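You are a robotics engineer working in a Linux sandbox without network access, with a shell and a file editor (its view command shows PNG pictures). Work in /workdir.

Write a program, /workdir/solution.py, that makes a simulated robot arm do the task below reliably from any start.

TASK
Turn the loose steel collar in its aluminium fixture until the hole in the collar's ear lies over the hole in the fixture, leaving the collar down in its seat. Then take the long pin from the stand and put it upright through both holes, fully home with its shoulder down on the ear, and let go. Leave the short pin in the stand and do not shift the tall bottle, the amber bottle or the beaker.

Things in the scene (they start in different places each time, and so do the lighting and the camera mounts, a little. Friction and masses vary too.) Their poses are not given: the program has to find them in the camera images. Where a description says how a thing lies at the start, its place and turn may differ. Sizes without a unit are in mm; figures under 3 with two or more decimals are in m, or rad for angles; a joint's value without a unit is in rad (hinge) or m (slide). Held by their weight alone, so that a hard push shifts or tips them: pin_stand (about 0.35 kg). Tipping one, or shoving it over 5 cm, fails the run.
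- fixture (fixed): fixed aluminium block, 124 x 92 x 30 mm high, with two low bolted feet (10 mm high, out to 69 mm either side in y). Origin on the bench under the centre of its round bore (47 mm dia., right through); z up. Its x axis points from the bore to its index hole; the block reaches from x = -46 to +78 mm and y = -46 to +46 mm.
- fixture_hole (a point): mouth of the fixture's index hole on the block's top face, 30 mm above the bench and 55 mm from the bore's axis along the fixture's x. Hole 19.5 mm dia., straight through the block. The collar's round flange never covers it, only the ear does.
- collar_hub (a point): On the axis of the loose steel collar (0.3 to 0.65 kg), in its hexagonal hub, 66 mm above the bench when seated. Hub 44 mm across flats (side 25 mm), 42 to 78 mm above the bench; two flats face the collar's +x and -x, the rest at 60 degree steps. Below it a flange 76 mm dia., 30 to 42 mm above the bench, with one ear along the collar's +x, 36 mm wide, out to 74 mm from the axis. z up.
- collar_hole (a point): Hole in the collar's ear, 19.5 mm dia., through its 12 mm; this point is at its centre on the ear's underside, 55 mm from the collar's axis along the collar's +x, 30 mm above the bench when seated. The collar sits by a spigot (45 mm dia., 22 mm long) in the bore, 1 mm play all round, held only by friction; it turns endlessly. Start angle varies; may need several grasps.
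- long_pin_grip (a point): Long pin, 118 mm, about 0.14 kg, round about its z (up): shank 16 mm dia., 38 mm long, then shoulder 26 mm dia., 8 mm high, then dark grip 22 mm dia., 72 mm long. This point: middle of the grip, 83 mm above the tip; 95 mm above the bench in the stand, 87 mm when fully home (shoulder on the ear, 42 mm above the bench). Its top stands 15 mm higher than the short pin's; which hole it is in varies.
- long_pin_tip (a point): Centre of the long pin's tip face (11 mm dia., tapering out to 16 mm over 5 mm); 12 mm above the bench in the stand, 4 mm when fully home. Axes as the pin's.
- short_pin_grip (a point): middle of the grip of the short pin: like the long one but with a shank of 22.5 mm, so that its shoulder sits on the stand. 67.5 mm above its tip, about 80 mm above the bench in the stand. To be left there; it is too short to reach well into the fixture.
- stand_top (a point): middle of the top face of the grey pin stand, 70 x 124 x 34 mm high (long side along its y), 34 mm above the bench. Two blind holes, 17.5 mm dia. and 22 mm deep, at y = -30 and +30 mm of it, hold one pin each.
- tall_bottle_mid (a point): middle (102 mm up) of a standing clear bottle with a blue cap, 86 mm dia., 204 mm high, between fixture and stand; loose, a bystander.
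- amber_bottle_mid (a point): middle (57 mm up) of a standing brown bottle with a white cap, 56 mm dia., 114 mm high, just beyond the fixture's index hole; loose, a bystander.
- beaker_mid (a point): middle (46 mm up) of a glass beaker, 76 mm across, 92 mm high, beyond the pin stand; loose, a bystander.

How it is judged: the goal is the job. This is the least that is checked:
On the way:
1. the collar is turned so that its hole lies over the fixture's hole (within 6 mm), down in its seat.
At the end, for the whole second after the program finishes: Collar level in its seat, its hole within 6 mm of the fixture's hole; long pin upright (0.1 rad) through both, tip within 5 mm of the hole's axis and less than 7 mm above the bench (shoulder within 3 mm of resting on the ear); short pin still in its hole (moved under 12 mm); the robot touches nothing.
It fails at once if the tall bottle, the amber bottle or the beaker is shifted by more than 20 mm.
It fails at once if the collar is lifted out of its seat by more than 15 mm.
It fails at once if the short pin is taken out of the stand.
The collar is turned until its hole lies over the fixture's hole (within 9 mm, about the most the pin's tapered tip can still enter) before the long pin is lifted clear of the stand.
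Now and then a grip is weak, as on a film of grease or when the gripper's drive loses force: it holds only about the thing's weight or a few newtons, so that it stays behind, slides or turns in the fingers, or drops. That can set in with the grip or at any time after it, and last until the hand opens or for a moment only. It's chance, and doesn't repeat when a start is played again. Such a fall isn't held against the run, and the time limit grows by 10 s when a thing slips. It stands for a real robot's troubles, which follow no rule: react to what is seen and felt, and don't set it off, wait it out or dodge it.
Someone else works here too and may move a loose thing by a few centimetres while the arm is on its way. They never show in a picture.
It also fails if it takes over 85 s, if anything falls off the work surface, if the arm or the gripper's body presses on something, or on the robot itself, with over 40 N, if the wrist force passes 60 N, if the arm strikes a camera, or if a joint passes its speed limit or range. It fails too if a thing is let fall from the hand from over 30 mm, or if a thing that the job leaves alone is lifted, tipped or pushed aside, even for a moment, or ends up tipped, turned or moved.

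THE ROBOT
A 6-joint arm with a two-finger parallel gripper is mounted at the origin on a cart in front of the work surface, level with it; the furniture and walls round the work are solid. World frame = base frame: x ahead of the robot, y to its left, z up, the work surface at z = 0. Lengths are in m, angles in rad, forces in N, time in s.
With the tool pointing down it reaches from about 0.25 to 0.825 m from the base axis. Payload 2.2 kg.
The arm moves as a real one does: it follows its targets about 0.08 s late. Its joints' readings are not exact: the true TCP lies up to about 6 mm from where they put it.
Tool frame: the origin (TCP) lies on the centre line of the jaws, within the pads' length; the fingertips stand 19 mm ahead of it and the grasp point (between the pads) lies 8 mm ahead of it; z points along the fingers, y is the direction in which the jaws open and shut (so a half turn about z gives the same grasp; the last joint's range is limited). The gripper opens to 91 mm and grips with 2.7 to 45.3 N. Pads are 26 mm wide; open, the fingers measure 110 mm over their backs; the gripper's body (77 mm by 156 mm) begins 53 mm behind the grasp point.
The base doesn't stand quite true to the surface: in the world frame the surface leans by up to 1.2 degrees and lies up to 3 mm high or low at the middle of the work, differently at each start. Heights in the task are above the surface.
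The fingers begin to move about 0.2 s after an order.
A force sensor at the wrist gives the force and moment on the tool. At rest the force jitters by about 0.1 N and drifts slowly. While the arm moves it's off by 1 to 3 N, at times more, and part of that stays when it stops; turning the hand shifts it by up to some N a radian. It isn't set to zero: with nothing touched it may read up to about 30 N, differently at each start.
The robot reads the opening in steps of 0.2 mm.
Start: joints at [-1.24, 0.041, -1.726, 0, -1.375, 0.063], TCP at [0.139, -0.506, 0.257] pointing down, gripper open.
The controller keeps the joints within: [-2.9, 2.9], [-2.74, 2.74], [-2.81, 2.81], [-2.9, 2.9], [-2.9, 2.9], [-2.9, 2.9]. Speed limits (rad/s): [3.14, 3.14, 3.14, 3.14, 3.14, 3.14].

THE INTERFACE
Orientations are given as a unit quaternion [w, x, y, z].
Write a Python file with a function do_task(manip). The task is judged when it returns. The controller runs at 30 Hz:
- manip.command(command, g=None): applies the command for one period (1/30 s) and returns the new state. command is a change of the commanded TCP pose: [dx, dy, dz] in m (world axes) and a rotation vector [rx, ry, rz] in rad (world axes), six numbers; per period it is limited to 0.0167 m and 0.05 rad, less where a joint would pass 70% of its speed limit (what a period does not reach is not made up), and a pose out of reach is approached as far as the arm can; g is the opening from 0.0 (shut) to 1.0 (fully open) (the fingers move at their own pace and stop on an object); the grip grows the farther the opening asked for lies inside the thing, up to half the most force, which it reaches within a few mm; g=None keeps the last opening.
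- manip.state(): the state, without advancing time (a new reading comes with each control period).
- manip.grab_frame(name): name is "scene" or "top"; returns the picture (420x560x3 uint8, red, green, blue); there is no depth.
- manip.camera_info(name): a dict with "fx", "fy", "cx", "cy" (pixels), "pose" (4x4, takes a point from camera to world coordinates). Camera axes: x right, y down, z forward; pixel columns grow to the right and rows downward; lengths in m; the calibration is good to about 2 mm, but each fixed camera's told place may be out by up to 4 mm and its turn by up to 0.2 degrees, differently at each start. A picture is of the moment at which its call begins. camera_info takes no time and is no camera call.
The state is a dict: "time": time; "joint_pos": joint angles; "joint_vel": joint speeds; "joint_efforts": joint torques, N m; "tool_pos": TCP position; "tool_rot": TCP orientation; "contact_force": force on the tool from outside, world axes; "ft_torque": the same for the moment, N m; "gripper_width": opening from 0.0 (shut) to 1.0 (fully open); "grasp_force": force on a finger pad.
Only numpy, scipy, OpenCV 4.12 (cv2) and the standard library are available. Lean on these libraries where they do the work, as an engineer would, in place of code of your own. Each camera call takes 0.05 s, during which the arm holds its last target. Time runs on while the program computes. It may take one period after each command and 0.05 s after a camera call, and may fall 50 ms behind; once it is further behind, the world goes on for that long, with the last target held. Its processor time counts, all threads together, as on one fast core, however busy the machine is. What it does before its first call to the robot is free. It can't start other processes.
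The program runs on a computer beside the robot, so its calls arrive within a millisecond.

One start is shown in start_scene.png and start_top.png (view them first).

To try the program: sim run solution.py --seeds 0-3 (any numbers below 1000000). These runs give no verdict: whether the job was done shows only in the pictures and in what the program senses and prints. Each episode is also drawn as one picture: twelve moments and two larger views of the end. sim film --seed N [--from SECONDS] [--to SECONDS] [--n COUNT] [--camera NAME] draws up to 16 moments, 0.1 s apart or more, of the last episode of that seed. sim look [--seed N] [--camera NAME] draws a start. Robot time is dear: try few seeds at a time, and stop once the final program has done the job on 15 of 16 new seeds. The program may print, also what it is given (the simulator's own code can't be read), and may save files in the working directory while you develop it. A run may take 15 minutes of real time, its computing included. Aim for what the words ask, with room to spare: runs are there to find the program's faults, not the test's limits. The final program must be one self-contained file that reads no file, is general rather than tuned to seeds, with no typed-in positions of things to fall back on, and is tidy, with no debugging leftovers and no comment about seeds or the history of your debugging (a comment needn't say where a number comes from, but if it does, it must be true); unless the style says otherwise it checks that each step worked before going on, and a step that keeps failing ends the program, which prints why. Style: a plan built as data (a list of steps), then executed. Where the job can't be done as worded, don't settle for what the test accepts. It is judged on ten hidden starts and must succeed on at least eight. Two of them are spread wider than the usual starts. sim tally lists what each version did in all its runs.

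View /workdir/start_scene.png

View /workdir/start_top.png

```bash
cd /workdir; ls -la; sim --help; sim run --help; sim look --help; sim film --help; nproc; python3 -c "import cv2,scipy,numpy;print(cv2.__version__,scipy.__version__,numpy.__version__)"
```

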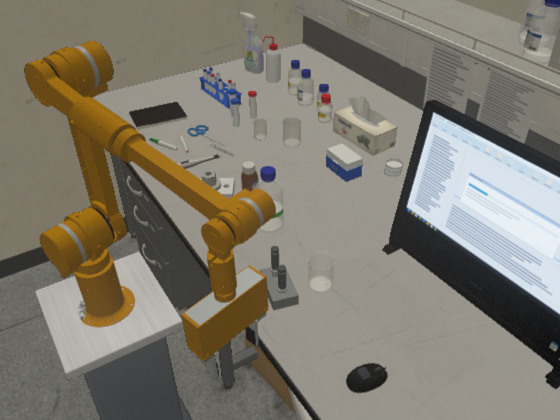

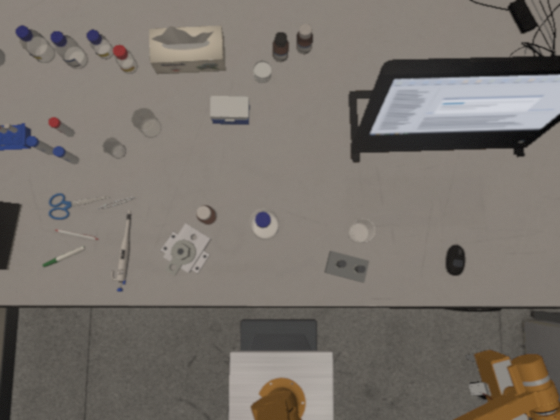

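```text
total 624
drwxr-xr-x  3 agent agent   4096 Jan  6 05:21 .
drwxr-xr-x 23 root  root    4096 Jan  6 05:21 ..
drwxr-xr-x  2 agent agent   4096 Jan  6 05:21 pics
-rw-r--r--  1 agent agent 363826 Jan  1  1970 start_scene.png
-rw-r--r--  1 agent agent 258623 Jan  1  1970 start_top.png
usage: sim [-h] {run,look,film,tally} ...

positional arguments:
  {run,look,film,tally}

options:
  -h, --help            show this help message and exit
usage: sim run [-h] [--seeds SEEDS] [--film] program

positional arguments:
  program

options:
  -h, --help     show this help message and exit
  --seeds SEEDS
  --film
usage: sim look [-h] [--seed SEED] [--camera CAMERA]

options:
  -h, --help       show this help message and exit
  --seed SEED
  --camera CAMERA
usage: sim film [-h] [--seed SEED] [--from START] [--to STOP] [--n N]
                [--camera CAMERA]

options:
  -h, --help       show this help message and exit
  --seed SEED
  --from START
  --to STOP
  --n N
  --camera CAMERA
4
4.12.0 1.16.1 2.3.5
```

```bash
cd /workdir; mkdir -p d; cat > probe.py <<'E'
import numpy as np, pickle, time, os
def do_task(m):
    np.set_printoptions(precision=4,suppress=True)
    o={'state':m.state()}
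    print(o['state'])
    for c in('scene','top'):
        o[c+'_i']=m.camera_info(c); print(o[c+'_i'])
        o[c]=[m.grab_frame(c) for _ in range(4)]
    n=len(os.listdir('d'))
    pickle.dump(o,open('d/p%d_%d.pkl'%(n,int(abs(o['top_i']['pose'][0][3])*1e6)),'wb'))
E
sim run probe.py --seeds 0-3; ls d pics; sim tally
```

```text
seed 0: ran (1.7 s)
  peaks (forces smoothed over 0.04 s; joint_speed as a share of its limit): {'wrist_N': 0.01, 'joint_speed': 0.0}
  printed:
    {'time': 0.0, 'joint_pos': array([-1.2404,  0.0416, -1.7271,  0.0001, -1.3746,  0.0626]), 'joint_vel': array([ 0.0006, -0.0003, -0.0014, -0.0007, -0.0005, -0.    ]), 'joint_efforts': array([ -0.0486, -13.4784,  12.7877,  -0.474 ,  -0.022 ,   0.0076]), 'tool_pos': array([ 0.1388, -0.5059,  0.2566]), 'tool_rot': array([-0.0005,  0.7952, -0.6064, -0.0007]), 'contact_force': array([ 2.3056,  4.2489, -7.1052]), 'ft_torque': array([ 0.1436, -0.011 ,  0.0407]), 'grasp_force': 0.0, 'gripper_width': 1.0003285151116952}
    {'fx': 554.3808681255149, 'fy': 554.3808681255149, 'cx': 283.3991614919753, 'cy': 207.29399688174678, 'pose': array([[ 0.8445, -0.3387,  0.415 , -0.1273],
           [-0.5347, -0.4869,  0.6907, -1.1303],
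           [-0.0318, -0.8051, -0.5922,  1.0559],
           [ 0.    ,  0.    ,  0.    ,  1.    ]])}
    {'fx': 440.7215722746495, 'fy': 440.7215722746495, 'cx': 285.82006078460154, 'cy': 212.4734130797633, 'pose': array([[ 0.0041, -0.9935,  0.1136,  0.4259],
           [-1.    , -0.003 ,  0.0094,  0.0128],
           [-0.009 , -0.1136, -0.9935,  1.3958],
           [ 0.    ,  0.    ,  0.    ,  1.    ]])}
seed 1: ran (1.7 s)
  peaks (forces smoothed over 0.04 s; joint_speed as a share of its limit): {'wrist_N': 0.01, 'joint_speed': 0.0}
  printed:
    {'time': 0.0, 'joint_pos': array([-1.2404,  0.0416, -1.7271,  0.0001, -1.3746,  0.0626]), 'joint_vel': array([-0.0004,  0.0003, -0.0008, -0.    ,  0.0003,  0.0004]), 'joint_efforts': array([  0.2368, -19.4973,  17.2674,  -0.4376,  -0.012 ,   0.018 ]), 'tool_pos': array([ 0.1388, -0.5059,  0.2566]), 'tool_rot': array([-0.0005,  0.7952, -0.6064, -0.0007]), 'contact_force': array([ 0.5823, -4.1807, -1.8357]), 'ft_torque': array([0.0145, 0.    , 0.0144]), 'grasp_force': 0.0, 'gripper_width': 1.0003285151116952}
    {'fx': 554.3808681255149, 'fy': 554.3808681255149, 'cx': 283.3991614919753, 'cy': 207.29399688174678, 'pose': array([[ 0.848 , -0.3316,  0.4134, -0.0945],
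           [-0.5297, -0.5069,  0.68  , -1.0995],
           [-0.016 , -0.7957, -0.6055,  1.0823],
           [ 0.    ,  0.    ,  0.    ,  1.    ]])}
    {'fx': 440.7215722746495, 'fy': 440.7215722746495, 'cx': 285.82006078460154, 'cy': 212.4734130797633, 'pose': array([[-0.0192, -0.9972,  0.0728,  0.4507],
           [-0.9998,  0.0186, -0.009 ,  0.0184],
           [ 0.0077, -0.0729, -0.9973,  1.392 ],
           [ 0.    ,  0.    ,  0.    ,  1.    ]])}
seed 2: ran (1.7 s)
  peaks (forces smoothed over 0.04 s; joint_speed as a share of its limit): {'wrist_N': 0.01, 'joint_speed': 0.0}
  printed:
    {'time': 0.0, 'joint_pos': array([-1.2404,  0.0416, -1.7271,  0.0001, -1.3746,  0.0626]), 'joint_vel': array([-0.0003, -0.0005,  0.0005,  0.0004,  0.0001, -0.0008]), 'joint_efforts': array([ -0.1113, -19.3264,  17.3033,  -0.4824,  -0.0149,  -0.0138]), 'tool_pos': array([ 0.1388, -0.5059,  0.2566]), 'tool_rot': array([-0.0005,  0.7952, -0.6064, -0.0007]), 'contact_force': array([-0.174 , -1.4861, -6.1321]), 'ft_torque': array([ 0.0273, -0.0932,  0.0227]), 'grasp_force': 0.0, 'gripper_width': 1.0003285151116952}
    {'fx': 554.3808681255149, 'fy': 554.3808681255149, 'cx': 283.3991614919753, 'cy': 207.29399688174678, 'pose': array([[ 0.8524, -0.3095,  0.4213, -0.1354],
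           [-0.5228, -0.5045,  0.6871, -1.1352],
           [-0.0001, -0.806 , -0.5919,  1.0573],
           [ 0.    ,  0.    ,  0.    ,  1.    ]])}
    {'fx': 440.7215722746495, 'fy': 440.7215722746495, 'cx': 285.82006078460154, 'cy': 212.4734130797633, 'pose': array([[-0.0289, -0.9932,  0.1131,  0.4072],
           [-0.9994,  0.031 ,  0.0161, -0.0094],
           [-0.0195, -0.1125, -0.9935,  1.4154],
           [ 0.    ,  0.    ,  0.    ,  1.    ]])}
seed 3: ran (1.7 s)
  peaks (forces smoothed over 0.04 s; joint_speed as a share of its limit): {'wrist_N': 0.01, 'joint_speed': 0.0}
  printed:
    {'time': 0.0, 'joint_pos': array([-1.2404,  0.0416, -1.7271,  0.0001, -1.3746,  0.0626]), 'joint_vel': array([-0.0005,  0.0006,  0.0001,  0.0007,  0.0004, -0.0006]), 'joint_efforts': array([ -0.2772, -13.7534,  17.219 ,  -0.4817,  -0.0315,  -0.003 ]), 'tool_pos': array([ 0.1388, -0.5059,  0.2566]), 'tool_rot': array([-0.0005,  0.7952, -0.6064, -0.0007]), 'contact_force': array([2.045 , 0.0818, 0.3669]), 'ft_torque': array([-0.0068, -0.0257,  0.0203]), 'grasp_force': 0.0, 'gripper_width': 1.0003285151116952}
    {'fx': 554.3808681255149, 'fy': 554.3808681255149, 'cx': 283.3991614919753, 'cy': 207.29399688174678, 'pose': array([[ 0.8637, -0.2704,  0.4254, -0.144 ],
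           [-0.5028, -0.5213,  0.6895, -1.1153],
           [ 0.0354, -0.8094, -0.5862,  1.0576],
           [ 0.    ,  0.    ,  0.    ,  1.    ]])}
    {'fx': 440.7215722746495, 'fy': 440.7215722746495, 'cx': 285.82006078460154, 'cy': 212.4734130797633, 'pose': array([[-0.0124, -0.9931,  0.1166,  0.3997],
           [-0.9999,  0.0136,  0.0094,  0.0016],
           [-0.0109, -0.1165, -0.9931,  1.4066],
           [ 0.    ,  0.    ,  0.    ,  1.    ]])}
4 run
d:
p0_450739.pkl
p1_399721.pkl
p2_425935.pkl
p3_407237.pkl

pics:
version 1, probe.py: 4 runs, on seeds 0-3; peak wrist force 0 N, highest fall 0 mm, largest shift of a thing to be left alone 1 mm
The program as it stands hasn't run.
```

```bash
cd /workdir; cat > crop.py <<'E'
import pickle,glob,cv2,numpy as np
def proj(i,P):
    T=i['pose'];p=(np.atleast_2d(P)-T[:3,3])@T[:3,:3];return np.c_[i['fx']*p[:,0]/p[:,2]+i['cx'],i['fy']*p[:,1]/p[:,2]+i['cy']]
T=[];S=[]
for f in sorted(glob.glob('d/p*.pkl')):
    o=pickle.load(open(f,'rb'))
    a=np.array(o['top'],float);print(f,a.std(0,ddof=1).mean(),np.array(o['scene'],float).std(0,ddof=1).mean())
    u,v=proj(o['top_i'],[.45,.04,0])[0].astype(int)
    T.append(cv2.resize(a.mean(0)[v-65:v+65,u-130:u+130].astype('uint8'),None,fx=4,fy=4,interpolation=cv2.INTER_CUBIC))
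    u,v=proj(o['scene_i'],[.45,.04,0.05])[0].astype(int)
    S.append(cv2.resize(np.mean(o['scene'],0)[v-100:v+100,u-100:u+100].astype('uint8'),None,fx=4,fy=4,interpolation=cv2.INTER_CUBIC))
cv2.imwrite('t.png',np.vstack([np.hstack(T[:2]),np.hstack(T[2:4])])[...,::-1])
cv2.imwrite('s.png',np.vstack([np.hstack(S[:2]),np.hstack(S[2:4])])[...,::-1])
E
python3 crop.py; sim look --seed 5; ls pics
```

View /workdir/t.png

View /workdir/s.png

```text
d/p0_450739.pkl 0.7131191646717177 1.2860339392825184
d/p1_399721.pkl 0.7140907340556442 1.3313499768091825
d/p2_425935.pkl 0.7054611975113378 1.1804122251857996
d/p3_407237.pkl 0.7117787281067222 1.3244365298222034
picture: /workdir/pics/look_1.png
look_1.png
```

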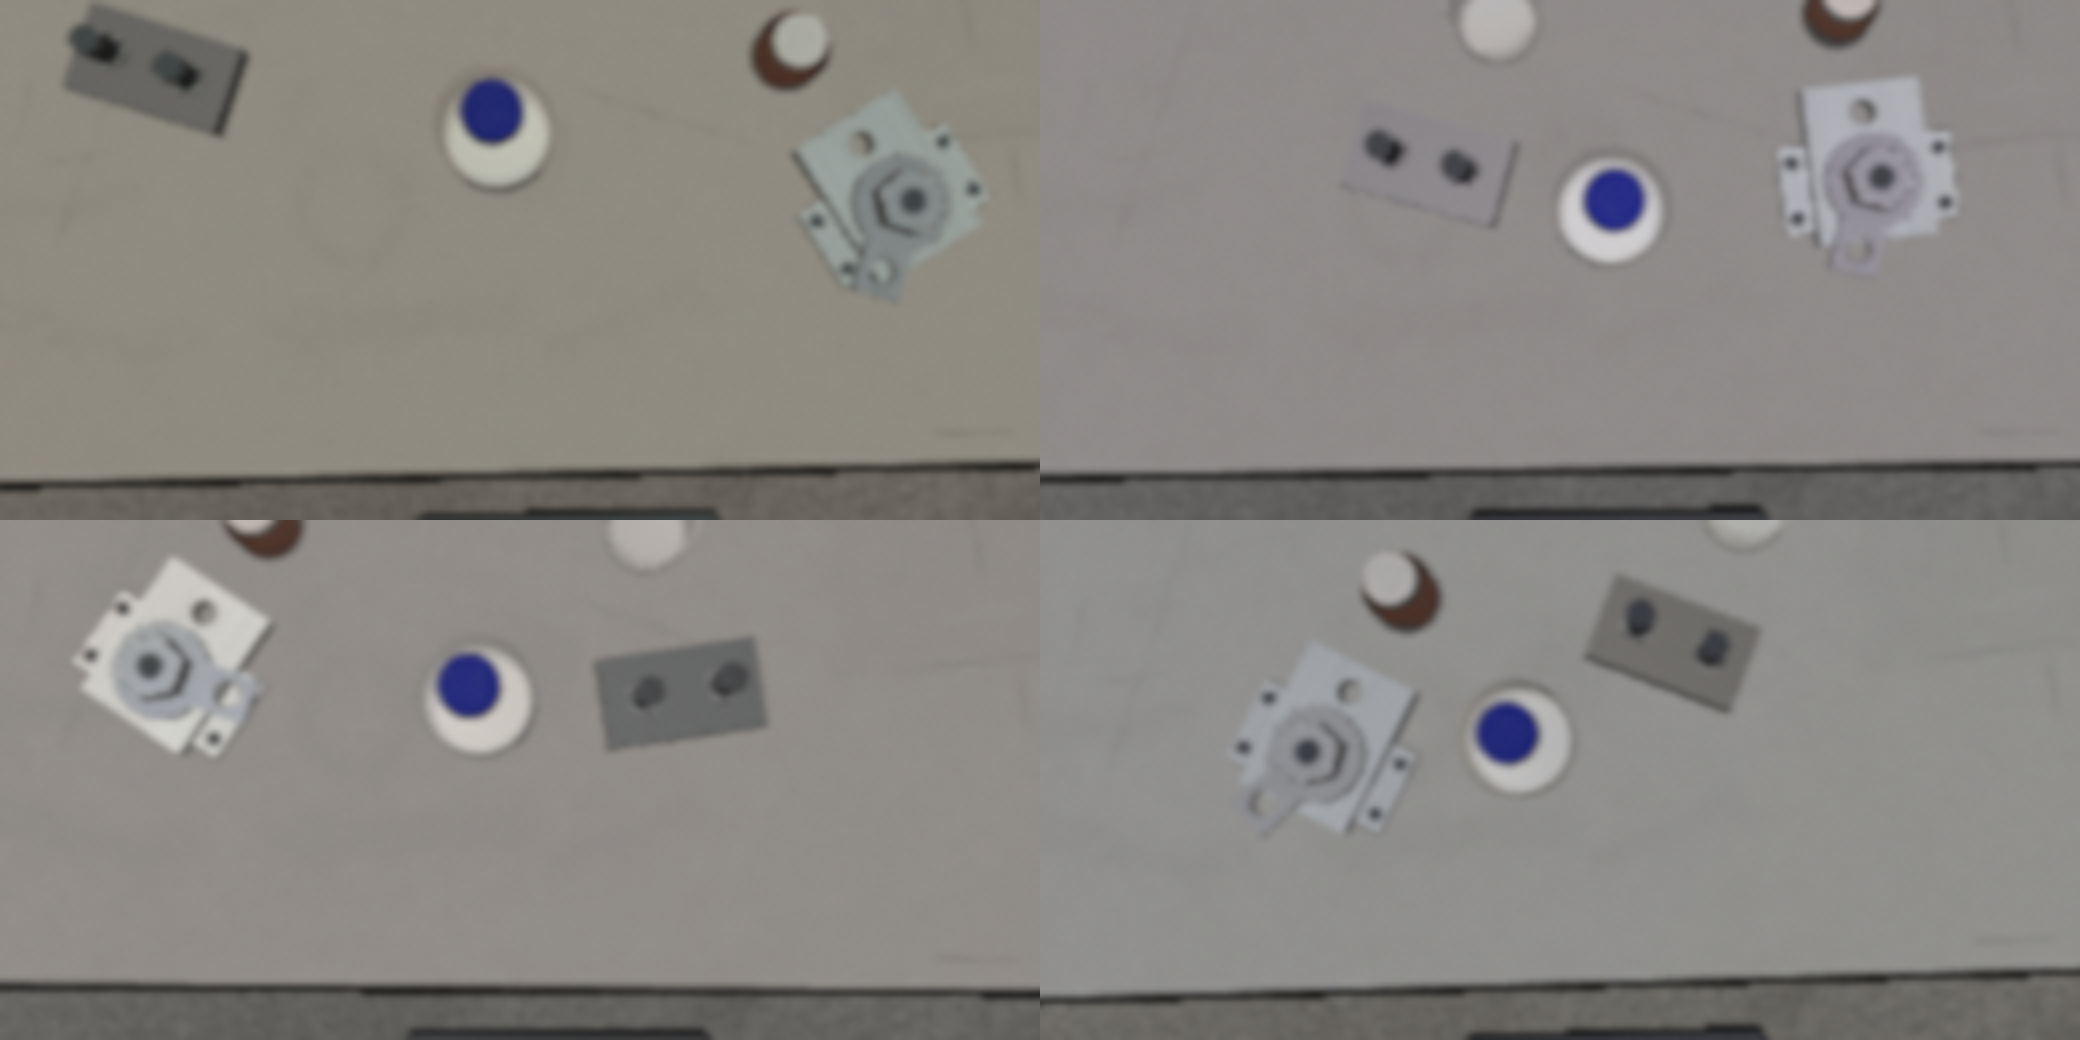

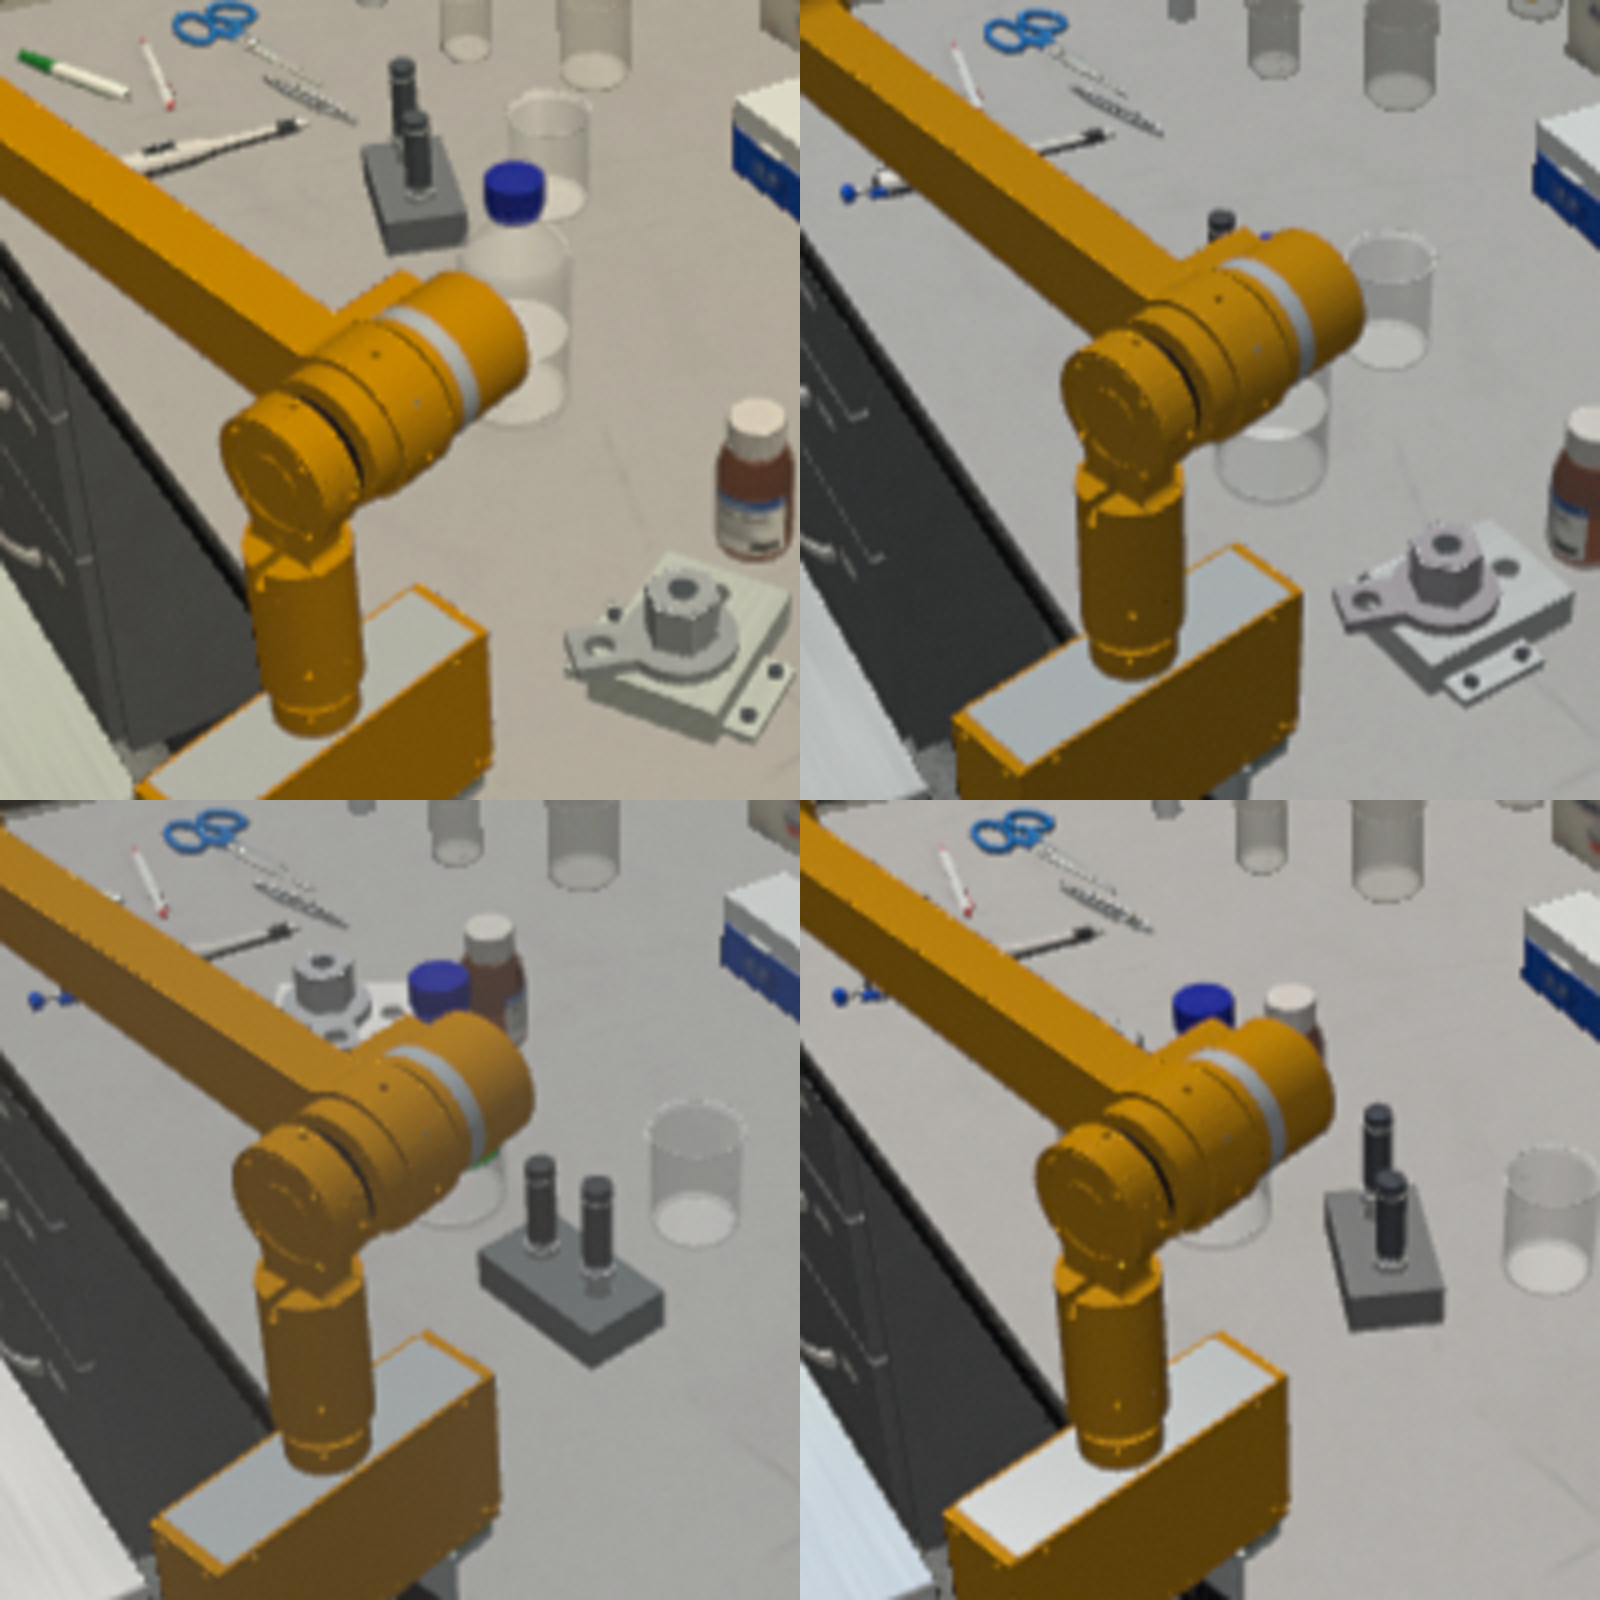

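View /workdir/pics/look_1.png

```bash
cd /workdir; sim look --seed 6 --camera top; python3 -c "
import cv2,glob
for f in glob.glob('pics/*'):print(f,cv2.imread(f).shape)"; sim look --seed 6 --camera xyz
```

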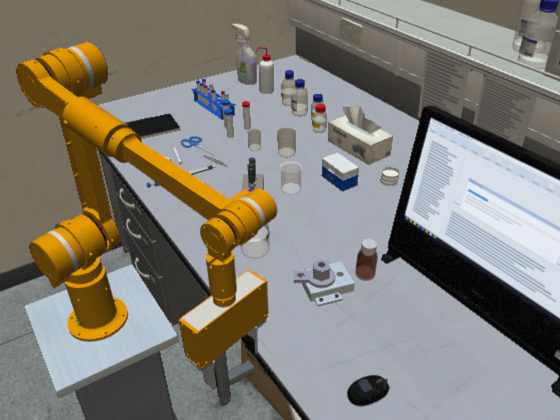

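```text
picture: /workdir/pics/look_2.png
pics/look_1.png (420, 560, 3)
pics/look_2.png (420, 560, 3)
refused: cameras: scene, top
```

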